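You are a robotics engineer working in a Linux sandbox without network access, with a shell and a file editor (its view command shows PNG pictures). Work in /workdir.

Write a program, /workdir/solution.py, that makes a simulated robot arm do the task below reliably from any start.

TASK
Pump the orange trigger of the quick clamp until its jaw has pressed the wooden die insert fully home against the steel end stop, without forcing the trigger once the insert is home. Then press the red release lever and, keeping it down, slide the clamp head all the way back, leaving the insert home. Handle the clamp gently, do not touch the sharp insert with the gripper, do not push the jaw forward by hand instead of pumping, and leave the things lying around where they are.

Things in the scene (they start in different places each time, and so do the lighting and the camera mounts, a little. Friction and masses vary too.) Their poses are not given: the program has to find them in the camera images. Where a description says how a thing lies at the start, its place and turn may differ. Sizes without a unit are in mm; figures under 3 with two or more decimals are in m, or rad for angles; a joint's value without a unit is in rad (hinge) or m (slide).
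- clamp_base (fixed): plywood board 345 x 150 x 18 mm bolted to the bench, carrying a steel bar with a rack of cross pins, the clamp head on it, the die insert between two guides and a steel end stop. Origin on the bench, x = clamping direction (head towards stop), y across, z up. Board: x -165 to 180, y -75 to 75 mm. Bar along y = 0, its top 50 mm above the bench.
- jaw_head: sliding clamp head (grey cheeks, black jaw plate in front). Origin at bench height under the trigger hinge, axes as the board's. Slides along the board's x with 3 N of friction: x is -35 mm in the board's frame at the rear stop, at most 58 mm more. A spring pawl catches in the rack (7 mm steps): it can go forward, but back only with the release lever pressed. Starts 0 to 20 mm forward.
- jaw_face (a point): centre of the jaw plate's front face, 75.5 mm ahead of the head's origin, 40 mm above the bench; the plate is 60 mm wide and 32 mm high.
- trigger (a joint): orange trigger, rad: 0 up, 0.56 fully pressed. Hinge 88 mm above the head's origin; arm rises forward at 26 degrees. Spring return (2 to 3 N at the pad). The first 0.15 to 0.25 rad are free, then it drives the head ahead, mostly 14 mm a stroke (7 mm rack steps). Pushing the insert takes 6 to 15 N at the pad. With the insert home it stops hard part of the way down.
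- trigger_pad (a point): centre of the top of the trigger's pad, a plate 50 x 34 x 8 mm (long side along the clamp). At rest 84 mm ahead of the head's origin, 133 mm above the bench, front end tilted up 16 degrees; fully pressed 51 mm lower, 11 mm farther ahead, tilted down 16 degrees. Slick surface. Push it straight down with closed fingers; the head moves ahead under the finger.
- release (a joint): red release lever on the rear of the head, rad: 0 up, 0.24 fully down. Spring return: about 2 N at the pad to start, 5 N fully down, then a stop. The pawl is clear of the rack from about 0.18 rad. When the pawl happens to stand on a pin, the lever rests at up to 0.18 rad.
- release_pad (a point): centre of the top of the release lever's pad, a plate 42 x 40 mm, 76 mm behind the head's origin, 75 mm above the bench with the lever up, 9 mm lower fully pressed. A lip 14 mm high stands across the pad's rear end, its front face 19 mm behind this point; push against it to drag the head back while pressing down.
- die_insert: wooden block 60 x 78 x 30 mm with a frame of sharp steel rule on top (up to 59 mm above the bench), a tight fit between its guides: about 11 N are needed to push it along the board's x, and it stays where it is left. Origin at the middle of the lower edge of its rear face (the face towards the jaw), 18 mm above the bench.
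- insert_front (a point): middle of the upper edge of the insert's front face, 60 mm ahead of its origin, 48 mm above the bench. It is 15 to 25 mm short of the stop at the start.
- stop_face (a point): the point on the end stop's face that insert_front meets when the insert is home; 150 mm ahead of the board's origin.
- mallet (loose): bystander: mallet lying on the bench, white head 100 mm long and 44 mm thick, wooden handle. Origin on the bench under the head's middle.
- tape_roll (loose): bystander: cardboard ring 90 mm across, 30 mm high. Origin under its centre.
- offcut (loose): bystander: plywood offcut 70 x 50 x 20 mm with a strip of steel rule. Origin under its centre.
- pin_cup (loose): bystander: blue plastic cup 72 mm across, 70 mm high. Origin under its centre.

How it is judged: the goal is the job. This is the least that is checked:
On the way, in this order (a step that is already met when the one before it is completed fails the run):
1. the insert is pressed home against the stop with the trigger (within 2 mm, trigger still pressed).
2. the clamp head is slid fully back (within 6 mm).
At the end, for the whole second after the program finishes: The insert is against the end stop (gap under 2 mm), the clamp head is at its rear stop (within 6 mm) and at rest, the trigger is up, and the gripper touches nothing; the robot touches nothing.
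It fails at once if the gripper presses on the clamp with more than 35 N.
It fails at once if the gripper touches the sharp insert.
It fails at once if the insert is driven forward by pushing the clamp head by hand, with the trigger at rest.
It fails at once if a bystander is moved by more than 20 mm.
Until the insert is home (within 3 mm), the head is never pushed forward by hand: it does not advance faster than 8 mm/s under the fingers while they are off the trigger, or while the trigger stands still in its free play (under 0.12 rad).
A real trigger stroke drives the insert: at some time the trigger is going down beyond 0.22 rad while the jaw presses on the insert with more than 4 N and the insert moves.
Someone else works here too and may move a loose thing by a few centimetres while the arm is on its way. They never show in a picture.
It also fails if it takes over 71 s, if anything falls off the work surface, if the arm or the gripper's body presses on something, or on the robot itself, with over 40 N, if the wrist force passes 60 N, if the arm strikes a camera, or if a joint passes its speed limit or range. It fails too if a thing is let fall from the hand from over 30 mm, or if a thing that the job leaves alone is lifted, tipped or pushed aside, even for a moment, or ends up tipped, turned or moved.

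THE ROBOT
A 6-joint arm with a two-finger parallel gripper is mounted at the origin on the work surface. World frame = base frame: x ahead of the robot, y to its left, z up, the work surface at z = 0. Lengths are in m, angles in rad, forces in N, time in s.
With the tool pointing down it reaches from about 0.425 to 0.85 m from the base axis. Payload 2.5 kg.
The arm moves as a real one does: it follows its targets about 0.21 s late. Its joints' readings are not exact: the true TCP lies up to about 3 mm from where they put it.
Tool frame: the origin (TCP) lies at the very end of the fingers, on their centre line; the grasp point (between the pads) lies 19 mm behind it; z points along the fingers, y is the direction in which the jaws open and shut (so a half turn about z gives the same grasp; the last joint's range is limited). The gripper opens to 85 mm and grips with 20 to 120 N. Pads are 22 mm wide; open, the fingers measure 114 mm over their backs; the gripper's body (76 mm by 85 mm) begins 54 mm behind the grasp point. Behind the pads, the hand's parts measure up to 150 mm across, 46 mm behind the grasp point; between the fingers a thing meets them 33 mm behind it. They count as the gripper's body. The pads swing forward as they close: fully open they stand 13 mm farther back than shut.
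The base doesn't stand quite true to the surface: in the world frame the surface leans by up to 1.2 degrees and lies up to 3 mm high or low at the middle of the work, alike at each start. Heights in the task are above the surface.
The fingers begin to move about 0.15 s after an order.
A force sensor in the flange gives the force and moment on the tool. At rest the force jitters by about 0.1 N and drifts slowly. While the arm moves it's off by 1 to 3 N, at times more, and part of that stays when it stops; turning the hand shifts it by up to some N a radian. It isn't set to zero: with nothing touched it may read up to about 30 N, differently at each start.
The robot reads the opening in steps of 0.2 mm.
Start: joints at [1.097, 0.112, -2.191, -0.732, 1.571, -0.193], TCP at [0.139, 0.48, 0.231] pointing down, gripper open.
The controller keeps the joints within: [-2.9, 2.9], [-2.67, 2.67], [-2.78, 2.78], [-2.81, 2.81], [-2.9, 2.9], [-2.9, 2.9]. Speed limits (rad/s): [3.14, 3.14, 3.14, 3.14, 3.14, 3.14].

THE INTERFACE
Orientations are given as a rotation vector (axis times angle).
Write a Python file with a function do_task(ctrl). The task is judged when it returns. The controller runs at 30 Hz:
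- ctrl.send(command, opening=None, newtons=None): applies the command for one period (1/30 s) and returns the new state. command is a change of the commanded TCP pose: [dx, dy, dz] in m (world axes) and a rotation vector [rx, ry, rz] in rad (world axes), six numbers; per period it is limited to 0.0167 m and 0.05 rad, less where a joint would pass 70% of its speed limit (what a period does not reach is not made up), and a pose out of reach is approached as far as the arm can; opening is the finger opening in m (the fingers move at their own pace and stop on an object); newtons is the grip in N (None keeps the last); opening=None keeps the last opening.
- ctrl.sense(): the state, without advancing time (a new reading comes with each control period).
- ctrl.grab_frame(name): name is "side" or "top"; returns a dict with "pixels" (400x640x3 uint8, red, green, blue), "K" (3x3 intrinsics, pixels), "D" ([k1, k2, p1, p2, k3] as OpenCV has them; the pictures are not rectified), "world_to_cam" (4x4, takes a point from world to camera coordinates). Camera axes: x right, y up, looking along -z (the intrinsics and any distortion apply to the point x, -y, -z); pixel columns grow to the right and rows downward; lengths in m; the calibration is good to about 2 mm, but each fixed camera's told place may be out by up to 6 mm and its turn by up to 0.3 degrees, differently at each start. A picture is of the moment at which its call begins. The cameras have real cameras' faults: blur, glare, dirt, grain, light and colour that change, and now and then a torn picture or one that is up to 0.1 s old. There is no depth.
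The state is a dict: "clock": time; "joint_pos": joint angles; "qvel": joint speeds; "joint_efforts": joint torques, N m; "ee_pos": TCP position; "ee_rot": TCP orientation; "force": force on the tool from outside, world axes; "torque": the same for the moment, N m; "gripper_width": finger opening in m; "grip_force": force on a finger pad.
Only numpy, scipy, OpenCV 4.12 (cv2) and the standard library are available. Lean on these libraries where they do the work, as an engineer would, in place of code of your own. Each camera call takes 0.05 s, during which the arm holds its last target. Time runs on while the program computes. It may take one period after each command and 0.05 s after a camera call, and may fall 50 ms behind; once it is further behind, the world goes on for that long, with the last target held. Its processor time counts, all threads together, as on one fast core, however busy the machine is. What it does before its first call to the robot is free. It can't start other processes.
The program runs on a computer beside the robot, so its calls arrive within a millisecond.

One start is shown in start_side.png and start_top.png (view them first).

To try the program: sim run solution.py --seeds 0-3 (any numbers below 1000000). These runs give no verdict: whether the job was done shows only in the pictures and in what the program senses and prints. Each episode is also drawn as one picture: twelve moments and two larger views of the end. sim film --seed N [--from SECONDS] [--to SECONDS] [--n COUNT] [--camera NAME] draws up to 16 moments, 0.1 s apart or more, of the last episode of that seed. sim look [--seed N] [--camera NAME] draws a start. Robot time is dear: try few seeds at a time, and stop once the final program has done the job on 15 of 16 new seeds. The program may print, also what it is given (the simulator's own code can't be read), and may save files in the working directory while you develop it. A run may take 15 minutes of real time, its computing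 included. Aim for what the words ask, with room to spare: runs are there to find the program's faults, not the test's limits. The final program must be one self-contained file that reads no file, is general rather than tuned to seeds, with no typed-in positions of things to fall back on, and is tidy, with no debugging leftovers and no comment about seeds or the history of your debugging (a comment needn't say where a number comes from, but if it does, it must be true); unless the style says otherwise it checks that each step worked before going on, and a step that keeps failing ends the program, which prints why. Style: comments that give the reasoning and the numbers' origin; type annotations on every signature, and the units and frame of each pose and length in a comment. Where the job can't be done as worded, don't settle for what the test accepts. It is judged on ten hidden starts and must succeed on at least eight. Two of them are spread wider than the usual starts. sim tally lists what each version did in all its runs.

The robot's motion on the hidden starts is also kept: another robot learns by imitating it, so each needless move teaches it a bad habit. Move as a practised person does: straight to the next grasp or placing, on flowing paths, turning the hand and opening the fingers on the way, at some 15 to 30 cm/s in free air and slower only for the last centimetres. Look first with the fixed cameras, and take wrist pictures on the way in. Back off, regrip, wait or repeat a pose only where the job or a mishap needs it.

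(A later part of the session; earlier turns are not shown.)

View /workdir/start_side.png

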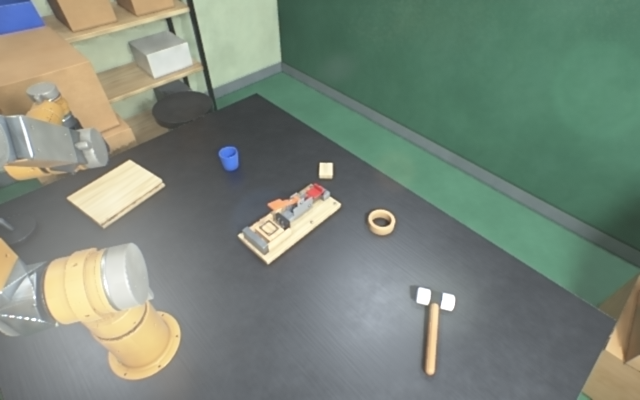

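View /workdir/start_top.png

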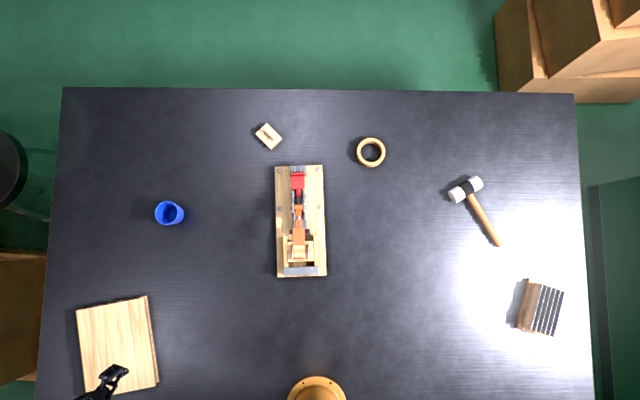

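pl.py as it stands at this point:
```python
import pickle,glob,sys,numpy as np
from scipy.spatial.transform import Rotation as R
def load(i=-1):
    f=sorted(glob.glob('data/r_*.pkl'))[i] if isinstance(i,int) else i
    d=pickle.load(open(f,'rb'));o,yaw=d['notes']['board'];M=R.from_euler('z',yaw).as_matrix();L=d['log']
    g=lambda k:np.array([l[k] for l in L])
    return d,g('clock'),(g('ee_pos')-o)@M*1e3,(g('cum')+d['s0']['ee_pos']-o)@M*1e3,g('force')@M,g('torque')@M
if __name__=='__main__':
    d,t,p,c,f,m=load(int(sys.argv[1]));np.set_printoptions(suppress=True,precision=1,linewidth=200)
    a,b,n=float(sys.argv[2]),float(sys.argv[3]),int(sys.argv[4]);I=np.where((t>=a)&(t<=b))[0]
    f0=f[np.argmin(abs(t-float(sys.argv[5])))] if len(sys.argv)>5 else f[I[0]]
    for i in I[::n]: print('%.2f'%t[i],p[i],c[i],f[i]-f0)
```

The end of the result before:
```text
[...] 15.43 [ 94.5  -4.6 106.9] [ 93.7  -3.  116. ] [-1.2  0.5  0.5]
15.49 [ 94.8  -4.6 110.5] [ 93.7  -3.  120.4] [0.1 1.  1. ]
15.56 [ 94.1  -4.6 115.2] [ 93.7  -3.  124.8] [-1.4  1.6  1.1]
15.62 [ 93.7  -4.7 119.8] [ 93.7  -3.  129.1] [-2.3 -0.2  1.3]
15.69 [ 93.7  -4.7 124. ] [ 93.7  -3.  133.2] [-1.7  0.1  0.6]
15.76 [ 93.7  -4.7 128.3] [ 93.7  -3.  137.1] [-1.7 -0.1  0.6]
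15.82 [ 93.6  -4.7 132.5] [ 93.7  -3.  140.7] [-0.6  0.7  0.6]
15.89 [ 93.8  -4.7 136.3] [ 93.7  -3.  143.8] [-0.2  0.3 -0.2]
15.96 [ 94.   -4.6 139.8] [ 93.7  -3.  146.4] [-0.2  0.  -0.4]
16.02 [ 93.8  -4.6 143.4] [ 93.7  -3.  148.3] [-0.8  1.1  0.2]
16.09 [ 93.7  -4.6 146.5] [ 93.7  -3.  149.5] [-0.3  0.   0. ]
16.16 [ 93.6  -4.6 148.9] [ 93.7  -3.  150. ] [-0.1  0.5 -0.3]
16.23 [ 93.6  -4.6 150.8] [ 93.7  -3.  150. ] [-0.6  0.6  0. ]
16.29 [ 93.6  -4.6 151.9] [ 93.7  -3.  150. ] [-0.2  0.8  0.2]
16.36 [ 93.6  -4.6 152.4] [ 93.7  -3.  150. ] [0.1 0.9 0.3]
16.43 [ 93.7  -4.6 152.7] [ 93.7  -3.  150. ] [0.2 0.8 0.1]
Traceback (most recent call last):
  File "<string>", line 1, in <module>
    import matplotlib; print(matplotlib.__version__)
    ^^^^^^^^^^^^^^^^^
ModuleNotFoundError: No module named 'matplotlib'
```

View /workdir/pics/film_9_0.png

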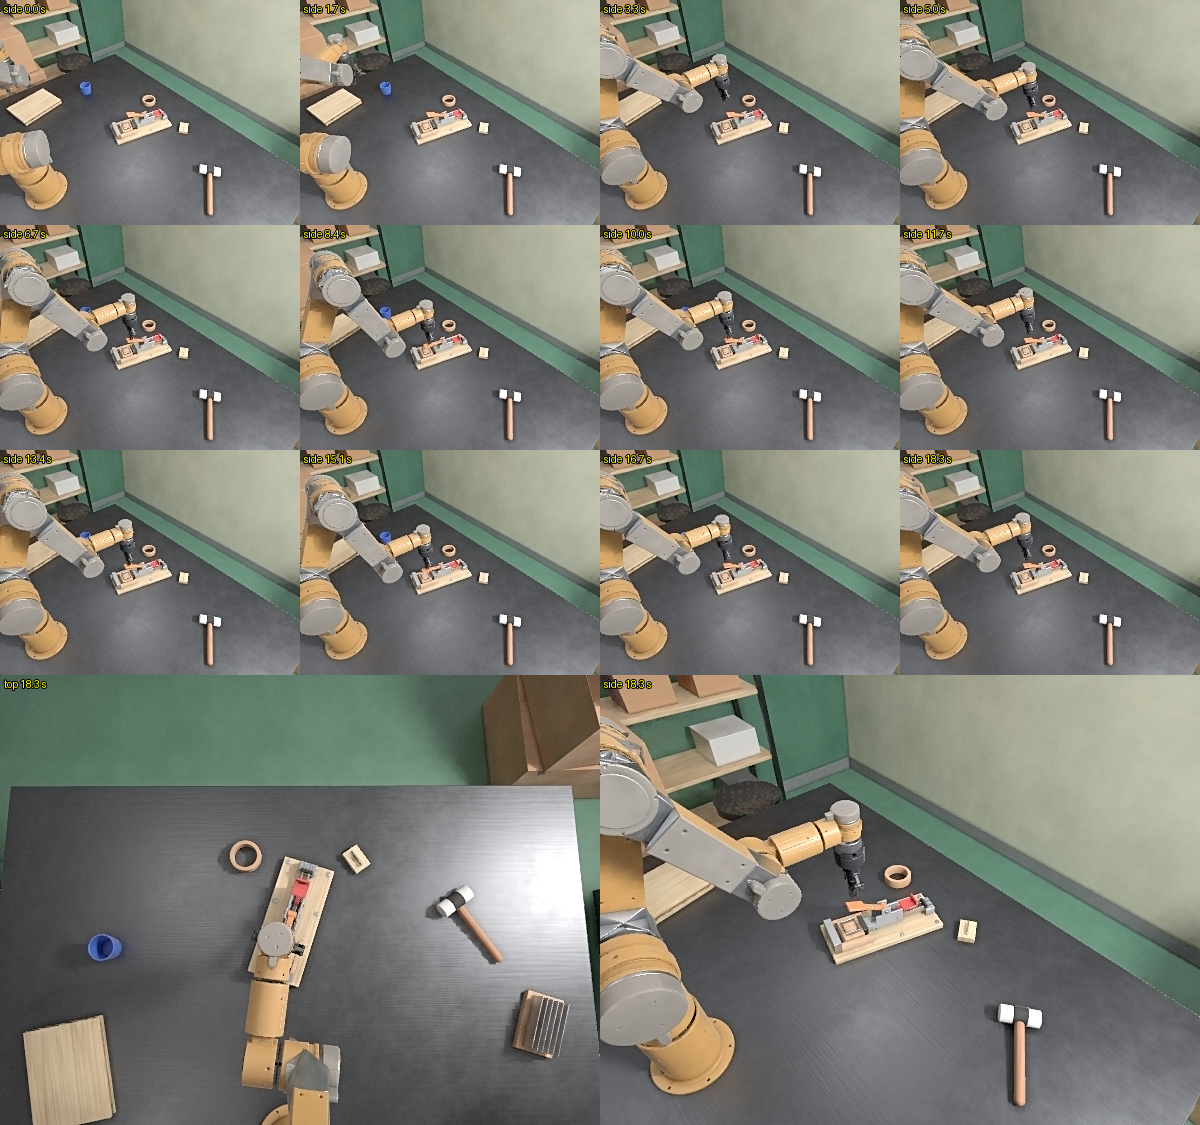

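```bash
cd /workdir; python3 - <<'E'
s=open('e1.py').read()
a=s.index("    hold(20);")
s=s[:a]+'''    hold(20); off=S['st']['ee_pos']-S['t']; S['t']=S['t']+off
    for k in range(6):
        f0=hold(6); z=.150; hard=False; zt=None
        move(b.to_world(np.array([-.035+s+.084+.005,y,z])),.4)
        while zt is None or z>zt-.048:
            z-=(.030 if zt is None or z>zt-.010 else .014)/30; fr=0 if zt is None else np.clip((zt-z)/.052,0,1)
            st=step(b.to_world(np.array([-.035+s+.084+.005+.020*fr,y,z])))
            if zt is None and st['force'][2]-f0[2]>1.7: zt=st['ee_pos'][2]
            if st['force'][2]-f0[2]>23: hard=True;break
        print(k,'touch',zt,'bottom',z,st['ee_pos'][2],st['force']-f0,st['clock'])
        if hard: step(S['t']+[0,0,.006])
        move(S['t']*[1,1,0]+[0,0,.150],1.0); hold(8)
        r1=find_release_pad(View([ctrl.grab_frame('top')]),b); r2=find_release_pad(View([ctrl.grab_frame('side')]),b); print(r1,r2)
        s=r1[0][0]
        if hard: break
    dz=zt-.1375
    x=-.035+s-.076+.003
    move(b.to_world(np.array([x,y,.150])),1.2); move(b.to_world(np.array([x,y,.085+dz])),.8); f0=hold(15); z=.085+dz
    while z>.055+dz:
        z-=.006/30; st=step(b.to_world(np.array([x,y,z])))
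        if st['force'][2]-f0[2]>11: break
    print('release',z,st['clock']); z+=.0008
    for i in range(200):
        F=(st['force']-f0); fx=F@b.turn(np.array([1.,0,0]))
        z+=np.clip((F[2]-9)*.0006,-.004,.004)/30; x-=.015/30
        st=step(b.to_world(np.array([x,y,z])))
        if fx>14: break
    print('end',x,z,st['clock'])
    step(b.to_world(np.array([x+.004,y,z])));hold(4)
    move(b.to_world(np.array([x+.006,y,.13])),1.); hold(10)
    print(find_release_pad(View([ctrl.grab_frame('top')]),b),find_release_pad(View([ctrl.grab_frame('side')]),b))
'''
open('e2.py','w').write(s)
E
cat vis.py e2.py rec.py > dev.py; sim run dev.py --seeds 0
```

```text
seed 0: ran (34.7 s)
  peaks (forces smoothed over 0.04 s; joint_speed as a share of its limit): {'wrist_N': 33.66, 'joint_speed': 0.22}
  printed:
    Board(origin=array([ 6.00981882e-01, -1.92597282e-04,  0.00000000e+00]), yaw=np.float64(2.82584712173484)) 0.9166666666666666 [ 0.011 -0.003] 0.9527599215507507 [0.024 0.009] 0.8966102004051208
    0 touch 0.13099468611263923 bottom 0.0826666666666663 0.08613483689179322 [-6.06291695  0.7299151  11.97747395] 8.5667
    (array([ 0.027, -0.003]), 0.9618409872055054) (array([0.035, 0.007]), 0.8903781175613403)
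    1 touch 0.13130009105489604 bottom 0.08319999999999964 0.08739294049085775 [-7.38411534  3.0299432  15.1362958 ] 14.2
    (array([ 0.042, -0.003]), 0.9691570997238159) (array([0.051, 0.008]), 0.8783372640609741)
    2 touch 0.13205044335320065 bottom 0.09026666666666636 0.09613648223895992 [-10.16047107   0.90110491  23.50697513] 19.3667
    (array([ 0.049, -0.003]), 0.9635098576545715) (array([0.059, 0.008]), 0.8767641186714172)
    release 0.0559504433532002 27.2
    end -0.12800000000000006 0.06041938665359686 31.8
    (array([ 0.018, -0.006]), 0.2525602877140045) (array([0.005, 0.007]), 0.9007735252380371)
    LOG /workdir/data/r_1799213545993782855.pkl
seed 0 drawn, picture: /workdir/pics/film_10_0.png
1 run
```

```bash
cd /workdir; python3 pl.py -1 11.7 14.6 2 10.8; echo; python3 pl.py -1 17 19.9 1 16.2; echo; python3 pl.py -1 23.3 32.6 2 23.2
```

View /workdir/pics/film_10_0.png

```text
11.70 [ 84.1  -2.3 121.6] [ 86.3  -1.4 114.7] [-1.3 -0.6  1.4]
11.77 [ 84.7  -2.3 120.4] [ 86.6  -1.4 113.8] [-1.5 -0.1  1.4]
11.83 [ 85.1  -2.3 119.4] [ 87.   -1.4 112.8] [-1.5 -0.1  1.1]
11.90 [ 85.6  -2.4 118.3] [ 87.4  -1.4 111.9] [-2.2 -0.1  1.2]
11.97 [ 86.   -2.4 117.4] [ 87.7  -1.4 111. ] [-1.5 -0.1  2.3]
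12.03 [ 86.2  -2.6 116.7] [ 88.1  -1.4 110. ] [-0.7  0.9  3.7]
12.10 [ 86.4  -2.7 116. ] [ 88.4  -1.4 109.1] [-0.1  0.5  5.1]
12.17 [ 86.8  -2.8 115.1] [ 88.8  -1.4 108.2] [0.3 0.3 5.3]
12.23 [ 87.1  -2.9 114.2] [ 89.2  -1.4 107.2] [ 0.6 -0.2  6.3]
12.30 [ 87.4  -2.9 113.4] [ 89.5  -1.4 106.3] [ 1.5 -0.3  6.5]
12.37 [ 87.7  -3.  112.5] [ 89.9  -1.4 105.4] [ 1.4 -0.5  7.5]
12.43 [ 88.   -3.  111.7] [ 90.2  -1.4 104.4] [ 1.8 -0.3  7.8]
12.50 [ 88.3  -3.1 110.9] [ 90.6  -1.4 103.5] [ 1.  -0.6  8.6]
12.57 [ 88.8  -3.1 109.7] [ 90.9  -1.4 102.6] [ 0.9 -1.4  5.8]
12.63 [ 89.1  -3.1 108.9] [ 91.3  -1.4 101.6] [ 1.8 -0.6  8.9]
12.70 [ 89.1  -3.1 108.3] [ 91.7  -1.4 100.7] [ 2.2 -0.  10.7]
12.77 [ 89.1  -3.2 107.8] [92.  -1.4 99.8] [ 2.4 -0.2 12.1]
12.83 [ 89.5  -3.2 106.8] [92.4 -1.4 98.8] [ 2.4 -0.2 11.7]
12.90 [ 90.   -3.2 105.8] [92.7 -1.4 97.9] [ 2.8 -0.  11.5]
12.97 [ 90.4  -3.3 104.9] [93.1 -1.4 97. ] [ 2.5  0.5 12.2]
13.03 [ 90.7  -3.3 103.9] [93.5 -1.4 96. ] [ 2.6  0.2 11.6]
13.10 [ 91.2  -3.3 102.9] [93.8 -1.4 95.1] [ 2.7 -0.6 10.6]
13.17 [ 91.7  -3.3 101.8] [94.2 -1.4 94.2] [ 2.9 -0.5  9.8]
13.23 [ 91.9  -3.3 101. ] [94.5 -1.4 93.2] [ 3.7  0.1 12.3]
13.30 [ 91.9  -3.4 100.5] [94.9 -1.4 92.3] [ 4.   0.9 13. ]
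13.37 [92.2 -3.4 99.7] [95.3 -1.4 91.4] [ 5.4  0.7 15.2]
13.43 [92.3 -3.4 99.1] [95.6 -1.4 90.4] [ 6.4  0.6 16.4]
13.50 [92.6 -3.5 98.2] [96.  -1.4 89.5] [ 6.8  0.5 16.8]
13.57 [93.  -3.5 97.3] [96.3 -1.4 88.6] [ 7.3  0.6 17.3]
13.63 [93.3 -3.5 96.5] [96.7 -1.4 87.6] [ 6.8  1.2 17.7]
13.70 [93.6 -3.6 95.6] [97.  -1.4 86.7] [ 7.5  1.1 18.9]
13.77 [93.9 -3.6 94.8] [97.4 -1.4 85.8] [ 7.6  0.9 19.6]
13.83 [94.5 -3.7 93.6] [97.8 -1.4 84.8] [ 7.   0.7 16.3]
13.90 [95.5 -3.6 92. ] [98.1 -1.4 83.9] [ 8.2 -0.3 15.7]
13.97 [96.  -3.6 90.9] [98.5 -1.4 83. ] [ 8.5  0.  16. ]
14.03 [96.4 -3.6 89.9] [98.8 -1.4 82. ] [ 7.8 -0.7 14.6]
14.10 [97.  -3.6 88.7] [99.2 -1.4 81.1] [ 6.9 -0.7 12.9]
14.17 [97.4 -3.6 87.6] [99.6 -1.4 80.2] [ 6.6 -0.9 13.7]
14.23 [97.6 -3.6 87. ] [99.7 -1.4 79.9] [ 8.8  0.2 15.8]
14.30 [97.9 -3.6 86.1] [99.7 -1.4 81.6] [ 8.6  0.  16.5]
14.37 [98.1 -3.6 85.9] [99.7 -1.4 84.6] [ 8.   0.1 16.1]
14.43 [98.1 -3.6 86.1] [99.7 -1.4 88.9] [ 5.8  0.1 13.5]
14.50 [98.2 -3.5 87.5] [99.7 -1.4 94.1] [ 0.  -1.9  7.2]
14.57 [99.4 -2.9 89. ] [ 99.7  -1.4 100. ] [-0.1  0.5  0.4]

17.00 [ 95.3  -3.  131.4] [ 99.   -1.4 121.5] [-0.5  0.5  3.1]
17.03 [ 95.3  -3.  130.5] [ 99.3  -1.4 120.5] [-0.3  0.   4. ]
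17.07 [ 95.5  -2.9 129.5] [ 99.7  -1.4 119.5] [-0.6 -0.1  3.4]
17.10 [ 96.1  -2.9 128.4] [100.1  -1.4 118.5] [-0.9 -1.   3.2]
17.13 [ 96.7  -2.8 127.3] [100.3  -1.4 118. ] [-0.7 -0.8  3.4]
17.17 [ 97.2  -2.7 126.2] [100.5  -1.4 117.6] [-0.6 -0.6  2.8]
17.20 [ 97.8  -2.5 125.2] [100.6  -1.4 117.1] [-1.  -0.4  2.1]
17.23 [ 98.3  -2.4 124.2] [100.8  -1.4 116.6] [-0.9 -0.1  2.5]
17.27 [ 98.7  -2.4 123.4] [101.   -1.4 116.2] [-0.9 -0.2  2. ]
17.30 [ 99.   -2.3 122.6] [101.2  -1.4 115.7] [-0.6 -0.3  2.1]
17.33 [ 99.3  -2.3 122. ] [101.4  -1.4 115.2] [-1.  -0.1  1.9]
17.37 [ 99.6  -2.3 121.4] [101.5  -1.4 114.8] [-1.2  0.4  2.1]
17.40 [ 99.8  -2.3 120.9] [101.7  -1.4 114.3] [-0.8  0.8  2.3]
17.43 [100.1  -2.3 120.3] [101.9  -1.4 113.8] [-1.  1.  2.]
17.47 [100.3  -2.4 119.8] [102.1  -1.4 113.4] [-1.   1.5  2.1]
17.50 [100.6  -2.5 119.3] [102.3  -1.4 112.9] [-0.7  1.5  2. ]
17.53 [100.8  -2.5 118.8] [102.4  -1.4 112.4] [-0.8  1.2  1.2]
17.57 [101.   -2.5 118.3] [102.6  -1.4 112. ] [-0.3  0.6  1. ]
17.60 [101.2  -2.6 117.8] [102.8  -1.4 111.5] [-0.3  0.9  1.1]
17.63 [101.4  -2.6 117.4] [103.   -1.4 111. ] [0.  0.8 2.3]
17.67 [101.5  -2.7 117.1] [103.2  -1.4 110.6] [0.9 1.6 4. ]
17.70 [101.5  -2.7 116.8] [103.3  -1.4 110.1] [1.1 1.1 4.9]
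17.73 [101.6  -2.8 116.5] [103.5  -1.4 109.6] [1.3 0.7 5.5]
17.77 [101.7  -2.8 116.1] [103.7  -1.4 109.2] [1.7 0.9 6.2]
17.80 [101.8  -2.9 115.7] [103.9  -1.4 108.7] [2.  0.6 8. ]
17.83 [101.8  -2.9 115.5] [104.1  -1.4 108.2] [2.  0.5 8.7]
17.87 [101.7  -3.  115.3] [104.2  -1.4 107.8] [1.8 0.7 9.6]
17.90 [101.7  -3.  115. ] [104.4  -1.4 107.3] [ 2.   0.4 10.3]
17.93 [101.7  -3.  114.7] [104.6  -1.4 106.8] [ 1.9  0.6 11.9]
17.97 [101.7  -3.1 114.5] [104.8  -1.4 106.4] [ 2.   0.9 12.8]
18.00 [101.7  -3.1 114.2] [105.   -1.4 105.9] [ 2.2  0.5 13.2]
18.03 [101.9  -3.2 113.8] [105.1  -1.4 105.4] [ 1.9  0.7 13.6]
18.07 [102.1  -3.2 113.3] [105.3  -1.4 105. ] [ 2.2 -0.  13.8]
18.10 [102.3  -3.2 112.9] [105.5  -1.4 104.5] [ 2.2  0.6 13.8]
18.13 [102.4  -3.3 112.4] [105.7  -1.4 104. ] [ 2.4  0.3 13.9]
18.17 [102.6  -3.3 112. ] [105.9  -1.4 103.6] [ 2.3  0.1 13.7]
18.20 [102.7  -3.3 111.6] [106.   -1.4 103.1] [ 2.8  0.8 13.7]
18.23 [102.9  -3.3 111.1] [106.2  -1.4 102.6] [ 3.   1.2 14.3]
18.27 [103.   -3.4 110.7] [106.4  -1.4 102.2] [ 3.1  0.7 14.4]
18.30 [103.2  -3.4 110.3] [106.6  -1.4 101.7] [ 2.3  0.7 15.1]
18.33 [103.3  -3.4 109.9] [106.7  -1.4 101.2] [ 2.6  1.2 15.3]
18.37 [103.5  -3.4 109.5] [106.9  -1.4 100.8] [ 3.2  1.4 15.9]
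18.40 [103.6  -3.5 109. ] [107.1  -1.4 100.3] [ 2.6  0.8 14.8]
18.43 [104.   -3.5 108.3] [107.3  -1.4  99.8] [ 2.9  0.7 13.6]
18.47 [104.5  -3.5 107.5] [107.5  -1.4  99.4] [ 2.4  0.2 12.3]
18.50 [104.9  -3.5 106.8] [107.6  -1.4  98.9] [ 2.8  0.4 12.2]
18.53 [105.2  -3.5 106.2] [107.8  -1.4  98.4] [ 2.7  0.1 12.9]
18.57 [105.4  -3.5 105.8] [108.   -1.4  98. ] [ 3.  -0.2 12.8]
18.60 [105.5  -3.5 105.3] [108.2  -1.4  97.5] [ 3.2  0.1 12.7]
18.63 [105.7  -3.5 104.9] [108.4  -1.4  97. ] [ 3.2 -0.2 11.9]
18.67 [105.9  -3.5 104.4] [108.5  -1.4  96.6] [ 3.5 -0.  11.8]
18.70 [106.1  -3.5 103.9] [108.7  -1.4  96.1] [ 3.1 -0.  11.7]
18.73 [106.3  -3.5 103.4] [108.9  -1.4  95.6] [ 3.6 -0.3 11.4]
18.77 [106.5  -3.5 102.9] [109.1  -1.4  95.2] [ 3.4 -0.2 11. ]
18.80 [106.8  -3.5 102.3] [109.3  -1.4  94.7] [ 3.4 -0.6 10.4]
18.83 [107.1  -3.5 101.7] [109.4  -1.4  94.2] [ 3.2 -0.9 10. ]
18.87 [107.2  -3.5 101.3] [109.6  -1.4  93.8] [ 3.1 -0.1 11.5]
18.90 [107.2  -3.5 101.1] [109.8  -1.4  93.3] [ 3.6  0.4 12.9]
18.93 [107.2  -3.5 100.8] [110.   -1.4  92.8] [ 3.9  0.5 13.8]
18.97 [107.3  -3.5 100.4] [110.2  -1.4  92.4] [ 4.   0.5 13.9]
19.00 [107.4  -3.5 100. ] [110.3  -1.4  91.9] [ 4.3  1.2 14.2]
19.03 [107.5  -3.5  99.6] [110.5  -1.4  91.4] [ 5.1  1.  15.9]
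19.07 [107.6  -3.6  99.4] [110.7  -1.4  91. ] [ 5.   1.2 16.2]
19.10 [107.7  -3.6  99. ] [110.9  -1.4  90.5] [ 5.   0.7 16.8]
19.13 [107.8  -3.6  98.5] [111.1  -1.4  90. ] [ 5.4  0.7 17. ]
19.17 [108.   -3.6  98.1] [111.2  -1.4  89.6] [ 5.8  0.4 17.3]
19.20 [108.2  -3.6  97.7] [111.4  -1.4  89.1] [ 6.6  0.6 17.8]
19.23 [108.3  -3.6  97.2] [111.6  -1.4  88.6] [ 6.6  0.1 18.5]
19.27 [108.4  -3.6  96.9] [111.8  -1.4  88.2] [ 7.7  0.8 19.9]
19.30 [108.4  -3.7  96.7] [112.   -1.4  87.7] [ 8.8  1.3 21.4]
19.33 [108.5  -3.7  96.4] [112.1  -1.4  87.2] [ 9.6  1.9 22.4]
19.37 [108.5  -3.7  96.1] [112.3  -1.4  86.8] [ 9.6  2.2 23.4]
19.40 [108.4  -3.7  95.9] [112.3  -1.4  92.8] [10.2  2.6 25. ]
19.43 [108.5  -3.7  95.7] [112.3  -1.4  92.9] [ 9.4  1.8 25.8]
19.47 [108.5  -3.7  95.7] [112.3  -1.4  93.4] [ 8.4  1.8 24.8]
19.50 [108.4  -3.7  96.2] [112.3  -1.4  94.3] [ 6.3  1.2 22.6]
19.53 [108.3  -3.7  96.7] [112.3  -1.4  95.4] [ 3.4  0.6 19.5]
19.57 [108.3  -3.7  97.4] [112.3  -1.4  96.7] [-0.9 -0.4 15.7]
19.60 [108.3  -3.7  98. ] [112.3  -1.4  98.3] [-3.4 -1.6 12.1]
19.63 [108.9  -3.6  98.4] [112.3  -1.4 100.2] [-2.1 -1.7 10.5]
19.67 [109.6  -3.5  98.7] [112.3  -1.4 102.2] [-1.1 -1.4  8.2]
19.70 [110.2  -3.4  99.3] [112.3  -1.4 104.4] [-1.5 -0.7  5.9]
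19.73 [110.8  -3.2  99.9] [112.3  -1.4 106.7] [-0.8 -0.6  4. ]
19.77 [111.7  -3.1 100.6] [112.3  -1.4 109.1] [-0.5 -0.4  2.1]
19.80 [112.2  -3.  101.8] [112.3  -1.4 111.7] [-0.1 -0.6  1.6]
19.83 [112.4  -2.9 103.5] [112.3  -1.4 114.3] [-0.3 -0.1  0.6]
19.87 [112.8  -2.8 105.3] [112.3  -1.4 116.9] [-0.1  0.5  0.4]
19.90 [113.3  -2.8 107.3] [112.3  -1.4 119.6] [0.4 0.1 0.9]

23.30 [-59.2  -2.8  80. ] [-58.8  -1.4  75.8] [-0.1 -0.3 -0. ]
23.37 [-59.2  -2.8  79.8] [-58.8  -1.4  75.4] [-0.3 -0.3  0.1]
23.43 [-59.2  -2.8  79.6] [-58.8  -1.4  75. ] [-0.2 -0.3  0.1]
23.50 [-59.1  -2.8  79.3] [-58.8  -1.4  74.6] [-0.1 -0.6 -0.2]
23.57 [-59.1  -2.8  78.9] [-58.8  -1.4  74.2] [-0.6 -0.3 -0.2]
23.63 [-59.1  -2.8  78.5] [-58.8  -1.4  73.8] [-0.5  0.1 -0.3]
23.70 [-59.1  -2.8  78.1] [-58.8  -1.4  73.4] [-0.   0.2  0.3]
23.77 [-59.   -2.8  77.6] [-58.8  -1.4  73. ] [-0.1  0.  -0.2]
23.83 [-59.   -2.8  77.2] [-58.8  -1.4  72.6] [-0.5 -0.  -0.4]
23.90 [-59.   -2.8  76.8] [-58.8  -1.4  72.2] [-0.3 -0.2 -0.5]
23.97 [-59.   -2.8  76.4] [-58.8  -1.4  71.8] [-0.1 -0.3 -0.8]
24.03 [-59.   -2.8  76. ] [-58.8  -1.4  71.4] [-0.4 -0.1 -0.9]
24.10 [-59.   -2.8  75.6] [-58.8  -1.4  71. ] [-0.6 -0.3 -1. ]
24.17 [-59.   -2.8  75.2] [-58.8  -1.4  70.6] [-0.5 -0.3 -0.7]
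24.23 [-59.   -2.8  74.8] [-58.8  -1.4  70.2] [-0.9 -0.3 -0.6]
24.30 [-59.   -2.8  74.4] [-58.8  -1.4  69.8] [-1.  -0.1 -0.6]
24.37 [-59.   -2.8  74. ] [-58.8  -1.4  69.4] [-0.9 -0.2 -0.2]
24.43 [-58.9  -2.8  73.6] [-58.8  -1.4  69. ] [-1.   0.2 -0. ]
24.50 [-58.9  -2.8  73.2] [-58.8  -1.4  68.6] [-0.3  0.2 -0.4]
24.57 [-58.9  -2.8  72.8] [-58.8  -1.4  68.2] [-0.3 -0.7 -0. ]
24.63 [-58.9  -2.8  72.3] [-58.8  -1.4  67.8] [-0.  -0.7 -0.3]
24.70 [-58.9  -2.8  71.9] [-58.8  -1.4  67.4] [ 0.4 -0.6 -0.3]
24.77 [-58.8  -2.8  71.5] [-58.8  -1.4  67. ] [ 0.5 -0.4 -0.2]
24.83 [-58.8  -2.8  71.1] [-58.8  -1.4  66.6] [ 0.4 -0.7 -0.1]
24.90 [-58.8  -2.8  70.7] [-58.8  -1.4  66.2] [ 0.4 -0.5 -0.2]
24.97 [-58.9  -2.8  70.5] [-58.8  -1.4  65.8] [ 1.1 -0.5  1.1]
25.03 [-59.1  -2.8  70.2] [-58.8  -1.4  65.4] [ 0.1 -0.4  1.3]
25.10 [-59.2  -2.8  70. ] [-58.8  -1.4  65. ] [-0.1 -0.1  1.8]
25.17 [-59.4  -2.8  69.8] [-58.8  -1.4  64.6] [-0.8 -0.4  2.2]
25.23 [-59.6  -2.8  69.6] [-58.8  -1.4  64.2] [-1.4  0.   2.7]
25.30 [-59.7  -2.8  69.3] [-58.8  -1.4  63.8] [-1.6 -0.2  3.3]
25.37 [-59.9  -2.8  69.1] [-58.8  -1.4  63.4] [-2.1 -0.3  3.9]
25.43 [-60.1  -2.8  68.9] [-58.8  -1.4  63. ] [-3.  -0.4  4.7]
25.50 [-60.2  -2.8  68.5] [-58.8  -1.4  62.6] [-3.3 -0.4  5.1]
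25.57 [-60.1  -2.7  68. ] [-58.8  -1.4  62.2] [-3.3  0.2  4.8]
25.63 [-60.   -2.7  67.5] [-58.8  -1.4  61.8] [-3.2  0.1  5.3]
25.70 [-60.2  -2.7  67.3] [-58.8  -1.4  61.4] [-3.5  0.2  6. ]
25.77 [-60.3  -2.7  67.1] [-58.8  -1.4  61. ] [-3.8 -0.   6.4]
25.83 [-60.5  -2.7  66.9] [-58.8  -1.4  60.6] [-4.2  0.1  6.5]
25.90 [-60.7  -2.7  66.6] [-58.8  -1.4  60.2] [-4.1 -0.1  6.5]
25.97 [-60.8  -2.7  66.4] [-58.8  -1.4  59.8] [-4.5  0.3  7.2]
26.03 [-61.   -2.7  66.2] [-58.8  -1.4  59.4] [-5.   0.1  7.6]
26.10 [-61.1  -2.7  66. ] [-58.8  -1.4  59. ] [-5.2  0.2  7.9]
26.17 [-61.3  -2.7  65.7] [-58.8  -1.4  58.6] [-5.4  0.3  7.6]
26.23 [-61.4  -2.7  65.5] [-58.8  -1.4  58.2] [-5.6  0.6  7.6]
26.30 [-61.6  -2.7  65.2] [-58.8  -1.4  57.8] [-5.9  0.3  7.2]
26.37 [-61.7  -2.7  65. ] [-58.8  -1.4  57.4] [-6.1  0.9  7.7]
26.43 [-61.9  -2.7  64.8] [-58.8  -1.4  57. ] [-6.2  1.   7.9]
26.50 [-62.   -2.7  64.5] [-58.8  -1.4  56.6] [-6.3  0.9  8.4]
26.57 [-62.2  -2.7  64.3] [-58.8  -1.4  56.2] [-6.7  1.   8.3]
26.63 [-62.3  -2.7  64. ] [-58.8  -1.4  55.8] [-6.8  0.8  8. ]
26.70 [-62.5  -2.7  63.8] [-58.8  -1.4  55.4] [-7.1  0.5  8.3]
26.77 [-62.6  -2.7  63.6] [-58.8  -1.4  55. ] [-7.8  0.9  8.3]
26.83 [-62.8  -2.7  63.3] [-58.8  -1.4  54.6] [-7.8  0.8  8.9]
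26.90 [-62.9  -2.7  63.1] [-58.8  -1.4  54.2] [-8.   1.1  8.9]
26.97 [-63.1  -2.7  62.8] [-58.8  -1.4  53.8] [-8.2  0.7  9. ]
27.03 [-63.2  -2.7  62.6] [-58.8  -1.4  53.4] [-8.8  0.6  9.5]
27.10 [-63.3  -2.7  62.3] [-58.8  -1.4  53. ] [-9.4  0.2  9.1]
27.17 [-63.5  -2.7  62.1] [-58.8  -1.4  52.6] [-8.3  0.4 10.6]
27.23 [-63.6  -2.7  62. ] [-59.3  -1.4  53.3] [-6.1  0.6 12.8]
27.30 [-63.7  -2.7  61.8] [-60.3  -1.4  53.5] [-4.7  1.  14.5]
27.37 [-63.8  -2.8  61.8] [-61.3  -1.4  53.7] [-1.6  1.8 15.3]
27.43 [-63.9  -2.8  61.6] [-62.3  -1.4  54. ] [ 2.5  2.3 17.8]
27.50 [-64.5  -2.8  61.6] [-63.3  -1.4  54.2] [ 2.7  2.1 17.3]
27.57 [-65.2  -2.8  61.7] [-64.3  -1.4  54.5] [ 2.8  2.1 16.9]
27.63 [-65.9  -2.8  61.7] [-65.3  -1.4  54.8] [ 3.4  1.8 16.1]
27.70 [-66.7  -2.8  61.7] [-66.3  -1.4  55. ] [ 3.1  2.  15.1]
27.77 [-67.4  -2.8  61.7] [-67.3  -1.4  55.3] [ 3.2  2.  14.7]
27.83 [-68.2  -2.8  61.7] [-68.3  -1.4  55.5] [ 3.8  1.8 13.9]
27.90 [-69.   -2.8  61.7] [-69.3  -1.4  55.7] [ 3.4  1.9 13.6]
27.97 [-69.9  -2.8  61.8] [-70.3  -1.4  55.9] [ 3.8  2.3 12.9]
28.03 [-70.7  -2.8  61.8] [-71.3  -1.4  56. ] [ 3.5  1.7 13.2]
28.10 [-71.5  -2.8  61.8] [-72.3  -1.4  56.2] [ 3.   1.6 12.5]
28.17 [-72.4  -2.8  61.8] [-73.3  -1.4  56.3] [ 3.2  1.  11.8]
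28.23 [-73.3  -2.8  61.8] [-74.3  -1.4  56.4] [ 3.4  1.7 10.9]
28.30 [-74.2  -2.8  61.8] [-75.3  -1.4  56.5] [ 3.4  1.1 11.1]
28.37 [-75.1  -2.8  61.8] [-76.3  -1.4  56.6] [ 3.1  1.3 11.2]
28.43 [-76.   -2.8  61.8] [-77.3  -1.4  56.7] [ 3.1  1.4 10.7]
28.50 [-76.9  -2.8  61.8] [-78.3  -1.4  56.7] [ 2.8  1.5 10.4]
28.57 [-77.8  -2.8  61.8] [-79.3  -1.4  56.8] [ 2.4  1.6 10. ]
28.63 [-78.8  -2.8  61.8] [-80.3  -1.4  56.8] [2.4 0.9 9.9]
28.70 [-79.7  -2.9  61.8] [-81.3  -1.4  56.9] [ 2.6  0.6 10. ]
28.77 [-80.7  -2.9  61.8] [-82.3  -1.4  56.9] [ 2.9  0.7 10. ]
28.83 [-81.6  -2.9  61.8] [-83.3  -1.4  57. ] [3.3 0.6 9.3]
28.90 [-82.6  -2.9  61.8] [-84.3  -1.4  57. ] [3.3 1.2 9.9]
28.97 [-83.6  -2.9  61.8] [-85.3  -1.4  57. ] [ 3.   0.8 10.1]
29.03 [-84.5  -2.9  61.8] [-86.3  -1.4  57.1] [3.2 1.  9.7]
29.10 [-85.5  -2.9  61.8] [-87.3  -1.4  57.1] [2.9 1.3 9.7]
29.17 [-86.5  -2.9  61.8] [-88.3  -1.4  57.1] [2.8 1.6 9.3]
29.23 [-87.4  -2.9  61.8] [-89.3  -1.4  57.1] [3.  1.5 8.9]
29.30 [-88.4  -2.9  61.8] [-90.3  -1.4  57.1] [3.  1.2 9. ]
29.37 [-89.4  -2.9  61.8] [-91.3  -1.4  57.2] [2.9 1.1 9.4]
29.43 [-90.4  -2.9  61.8] [-92.3  -1.4  57.2] [2.9 1.1 9.2]
29.50 [-91.4  -2.9  61.8] [-93.3  -1.4  57.2] [3.3 0.7 9.1]
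29.57 [-92.3  -2.9  61.7] [-94.3  -1.4  57.2] [3.6 1.  9.1]
29.63 [-93.3  -2.9  61.7] [-95.3  -1.4  57.2] [3.4 0.9 8.2]
29.70 [-94.3  -2.9  61.7] [-96.3  -1.4  57.1] [2.5 0.7 8.1]
29.77 [-95.3  -2.9  61.7] [-97.3  -1.4  57.1] [3.1 0.3 8.9]
29.83 [-96.3  -3.   61.7] [-98.3  -1.4  57.1] [3.2 0.1 9. ]
29.90 [-97.3  -3.   61.7] [-99.3  -1.4  57.1] [3.5 0.1 8.7]
29.97 [-98.3  -3.   61.7] [-100.3   -1.4   57.1] [3.4 0.1 9.5]
30.03 [-99.3  -3.   61.7] [-101.3   -1.4   57.1] [2.9 0.8 9.4]
30.10 [-100.3   -3.    61.7] [-102.3   -1.4   57.1] [3.  1.  9.7]
30.17 [-101.3   -3.    61.7] [-103.3   -1.4   57.2] [2.5 0.4 9.5]
30.23 [-102.3   -3.    61.7] [-104.3   -1.4   57.2] [3.1 0.4 9.1]
30.30 [-103.3   -3.    61.7] [-105.3   -1.4   57.2] [2.6 0.4 9.3]
30.37 [-104.3   -3.    61.7] [-106.3   -1.4   57.2] [2.6 0.4 9. ]
30.43 [-105.3   -3.    61.7] [-107.3   -1.4   57.2] [2.2 1.  9.1]
30.50 [-106.2   -3.    61.7] [-108.3   -1.4   57.2] [2.4 0.2 9.1]
30.57 [-107.2   -3.    61.7] [-109.3   -1.4   57.3] [2.7 1.  9.2]
30.63 [-108.2   -3.    61.6] [-110.3   -1.4   57.3] [3.1 0.8 9.1]
30.70 [-109.2   -3.    61.6] [-111.3   -1.4   57.3] [3.  0.2 9.5]
30.77 [-110.2   -3.    61.6] [-112.3   -1.4   57.3] [3.5 0.4 9.6]
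30.83 [-111.2   -3.    61.6] [-113.3   -1.4   57.3] [2.6 0.1 9.8]
30.90 [-112.2   -3.1   61.6] [-114.3   -1.4   57.4] [3.  0.8 9.8]
30.97 [-113.1   -3.1   61.6] [-115.3   -1.4   57.4] [3.4 0.7 9.2]
31.03 [-113.7   -3.1   61.3] [-116.3   -1.4   57.4] [ 7.9  1.6 12.4]
31.10 [-114.6   -3.3   61.2] [-117.3   -1.4   57.5] [ 6.4  0.8 10.9]
31.17 [-115.4   -3.4   61.1] [-118.3   -1.4   57.6] [4.9 0.3 8.9]
31.23 [-116.2   -3.4   60.8] [-119.3   -1.4   57.6] [ 4.8 -0.3  8.2]
31.30 [-117.1   -3.5   60.7] [-120.3   -1.4   57.6] [ 4.5 -0.4  7.6]
31.37 [-118.    -3.5   60.5] [-121.3   -1.4   57.5] [ 3.9 -0.2  6.5]
31.43 [-118.9   -3.5   60.3] [-122.3   -1.4   57.4] [ 3.3 -0.2  5.9]
31.50 [-119.8   -3.5   60.1] [-123.3   -1.4   57.3] [ 3.4 -0.6  5.4]
31.57 [-120.7   -3.5   59.9] [-124.3   -1.4   57.1] [ 3.  -0.5  5. ]
31.63 [-121.6   -3.5   59.7] [-125.3   -1.4   57. ] [ 3.  -0.7  4.9]
31.70 [-122.2   -3.5   59.2] [-126.3   -1.4   56.8] [ 8.2 -0.2  8.3]
31.77 [-122.6   -3.6   58.8] [-127.3   -1.4   56.8] [16.3  1.2 13.2]
31.83 [-122.8   -3.7   58.4] [-123.8   -1.4   56.9] [24.   2.5 18.5]
31.90 [-123.    -3.7   58.2] [-123.8   -1.4   56.9] [26.6  3.6 20.7]
31.97 [-122.9   -3.7   58.2] [-123.8   -1.4   56.9] [24.3  3.2 21.1]
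32.03 [-122.8   -3.7   58.3] [-123.7   -1.4   57.8] [21.3  2.3 20.7]
32.10 [-122.7   -3.6   58.4] [-123.7   -1.4   60.3] [18.5  1.9 18.3]
32.17 [-122.6   -3.6   58.8] [-123.6   -1.4   64.1] [14.   1.  13.6]
32.23 [-122.2   -3.5   59.5] [-123.4   -1.4   69.1] [ 6.4 -0.4  3.9]
32.30 [-121.6   -3.4   60.9] [-123.2   -1.4   75. ] [ 2.3 -1.5 -0. ]
32.37 [-120.7   -3.6   63.9] [-123.1   -1.4   81.4] [ 6.5 -0.9 -1.1]
32.43 [-119.2   -3.6   67.4] [-122.9   -1.4   88.2] [10.1 -0.4 -4.8]
32.50 [-117.4   -3.6   71. ] [-122.7   -1.4   95.2] [13.4 -1.8 -7.3]
32.57 [-115.4   -3.6   74.8] [-122.5   -1.4  102. ] [  8.7  -2.9 -11.8]
```

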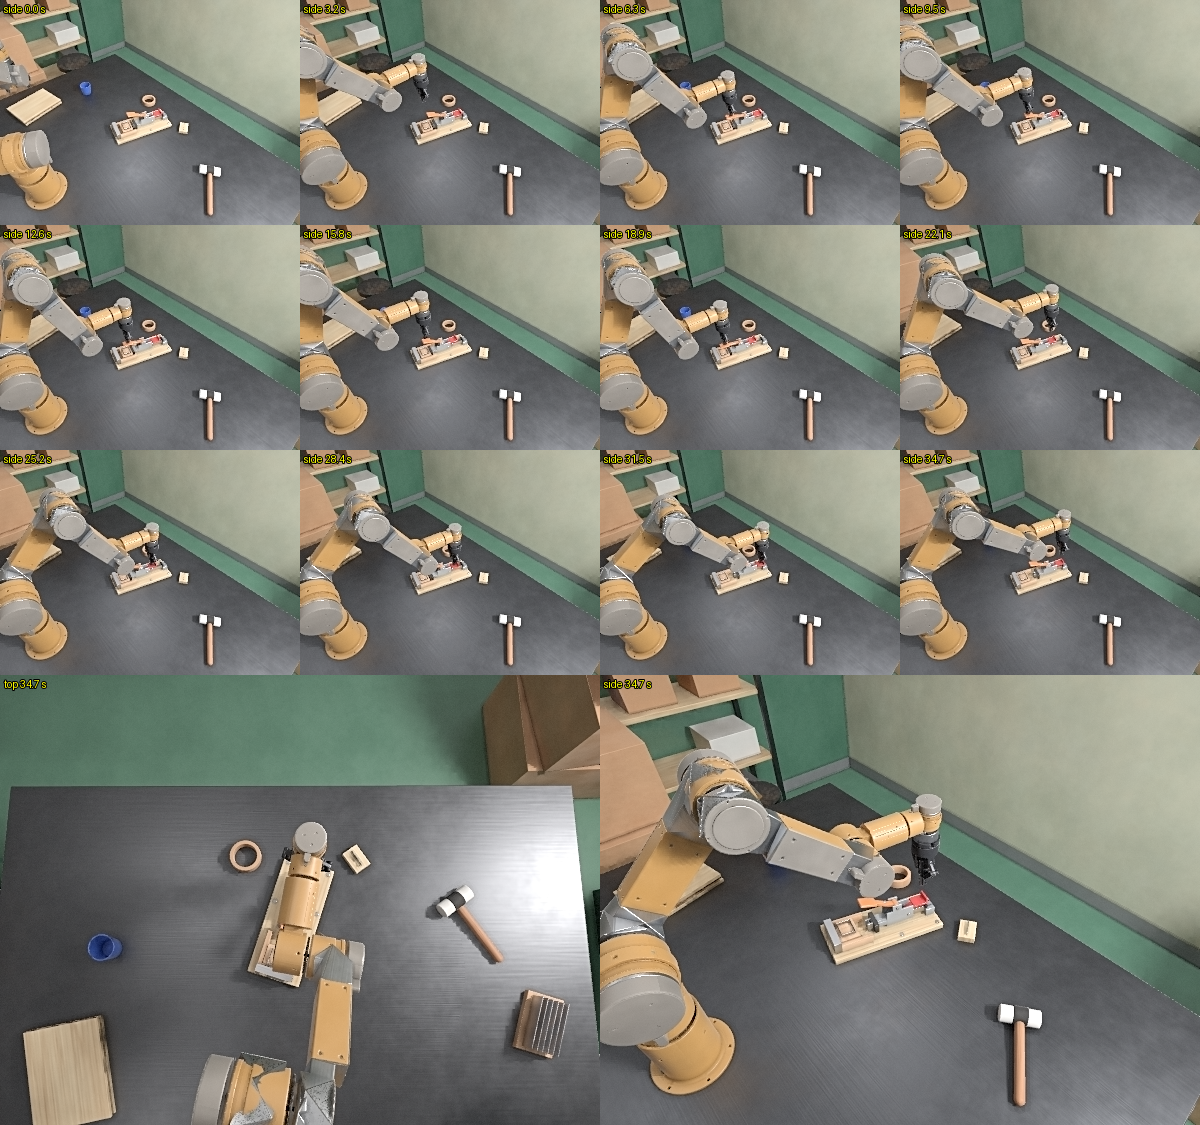

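```bash
cd /workdir; cat > an.py <<'E'
from pl import *
from scipy.optimize import least_squares
np.set_printoptions(suppress=True,precision=3,linewidth=200)
d,t,p,c,f,m=load(-1);L=d['log']
q=np.array([l['joint_pos'] for l in L]);e=np.array([l['ee_pos'] for l in L])
for i in range(0,len(t),60): print(round(t[i],1),q[i],e[i],np.hypot(*e[i,:2]).round(3),L[i]['gripper_width'],round(float(L[i]['grip_force']),1))
r=np.hypot(e[:,0],e[:,1])
def fk(a,q):
    A=q[:,1];B=q[:,1]-q[:,2]
    return a[0]+a[1]*np.sin(-A)+a[2]*np.sin(-B*a[6]),a[3]+a[4]*np.cos(A)+a[5]*np.cos(B)
for sg in (1,-1):
    A=q[:,1];B=q[:,1]+sg*q[:,2]
    X=np.c_[np.ones(len(A)),np.sin(A),np.sin(B)];k,res=np.linalg.lstsq(X,r,rcond=None)[:2]
    Z=np.c_[np.ones(len(A)),np.cos(A),np.cos(B)];k2,res2=np.linalg.lstsq(Z,e[:,2],rcond=None)[:2]
    print(sg,k,res,k2,res2)
E
python3 an.py
```

```text
0.3 [ 1.098  0.116 -2.191 -0.727  1.571 -0.192] [0.138 0.479 0.228] 0.499 0.085314 0.0
2.3 [ 0.391  0.207 -2.135 -0.777  1.568  0.025] [0.442 0.285 0.218] 0.526 0.0 0.0
4.3 [-0.132  0.388 -2.143 -0.97   1.567  0.183] [0.544 0.023 0.163] 0.544 0.0 0.0
6.3 [-0.133  0.513 -2.204 -1.155  1.567  0.183] [0.535 0.024 0.117] 0.536 0.0 1.0
8.3 [-0.129  0.593 -2.246 -1.278  1.568  0.187] [0.525 0.028 0.089] 0.526 -0.0 4.1
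10.4 [-0.128  0.388 -2.225 -1.052  1.567  0.188] [0.523 0.028 0.15 ] 0.524 0.0 0.0
12.4 [-0.126  0.508 -2.266 -1.214  1.567  0.19 ] [0.518 0.03  0.112] 0.519 -0.0 4.0
14.4 [-0.121  0.589 -2.304 -1.336  1.568  0.194] [0.509 0.034 0.086] 0.51 -0.0 7.9
16.5 [-0.123  0.384 -2.269 -1.092  1.567  0.193] [0.511 0.032 0.145] 0.512 0.0 0.0
18.5 [-0.119  0.508 -2.324 -1.274  1.568  0.197] [0.502 0.036 0.106] 0.503 -0.0 5.7
20.5 [-0.117  0.347 -2.319 -1.105  1.568  0.199] [0.495 0.038 0.148] 0.497 0.0 0.0
22.6 [-0.169  0.74  -1.746 -0.923  1.568  0.147] [ 0.658 -0.016  0.105] 0.658 0.0 0.0
24.6 [-0.169  0.817 -1.75  -1.004  1.568  0.147] [ 0.658 -0.016  0.072] 0.658 0.0 0.0
26.6 [-0.169  0.844 -1.744 -1.035  1.567  0.147] [ 0.661 -0.017  0.064] 0.661 0.0 4.8
28.6 [-0.173  0.873 -1.674 -0.99   1.567  0.143] [ 0.677 -0.022  0.062] 0.677 0.0 4.7
30.6 [-0.179  0.921 -1.551 -0.913  1.567  0.137] [ 0.705 -0.031  0.062] 0.705 -0.0 4.3
32.6 [-0.182  0.89  -1.49  -0.8    1.569  0.133] [ 0.713 -0.034  0.083] 0.714 0.0 0.0
1 [0.772 0.181 0.332] [0.582] [-0.709  0.989  0.192] [0.221]
-1 [0.242 0.352 0.294] [0.001] [0.08  0.35  0.294] [0.001]
```

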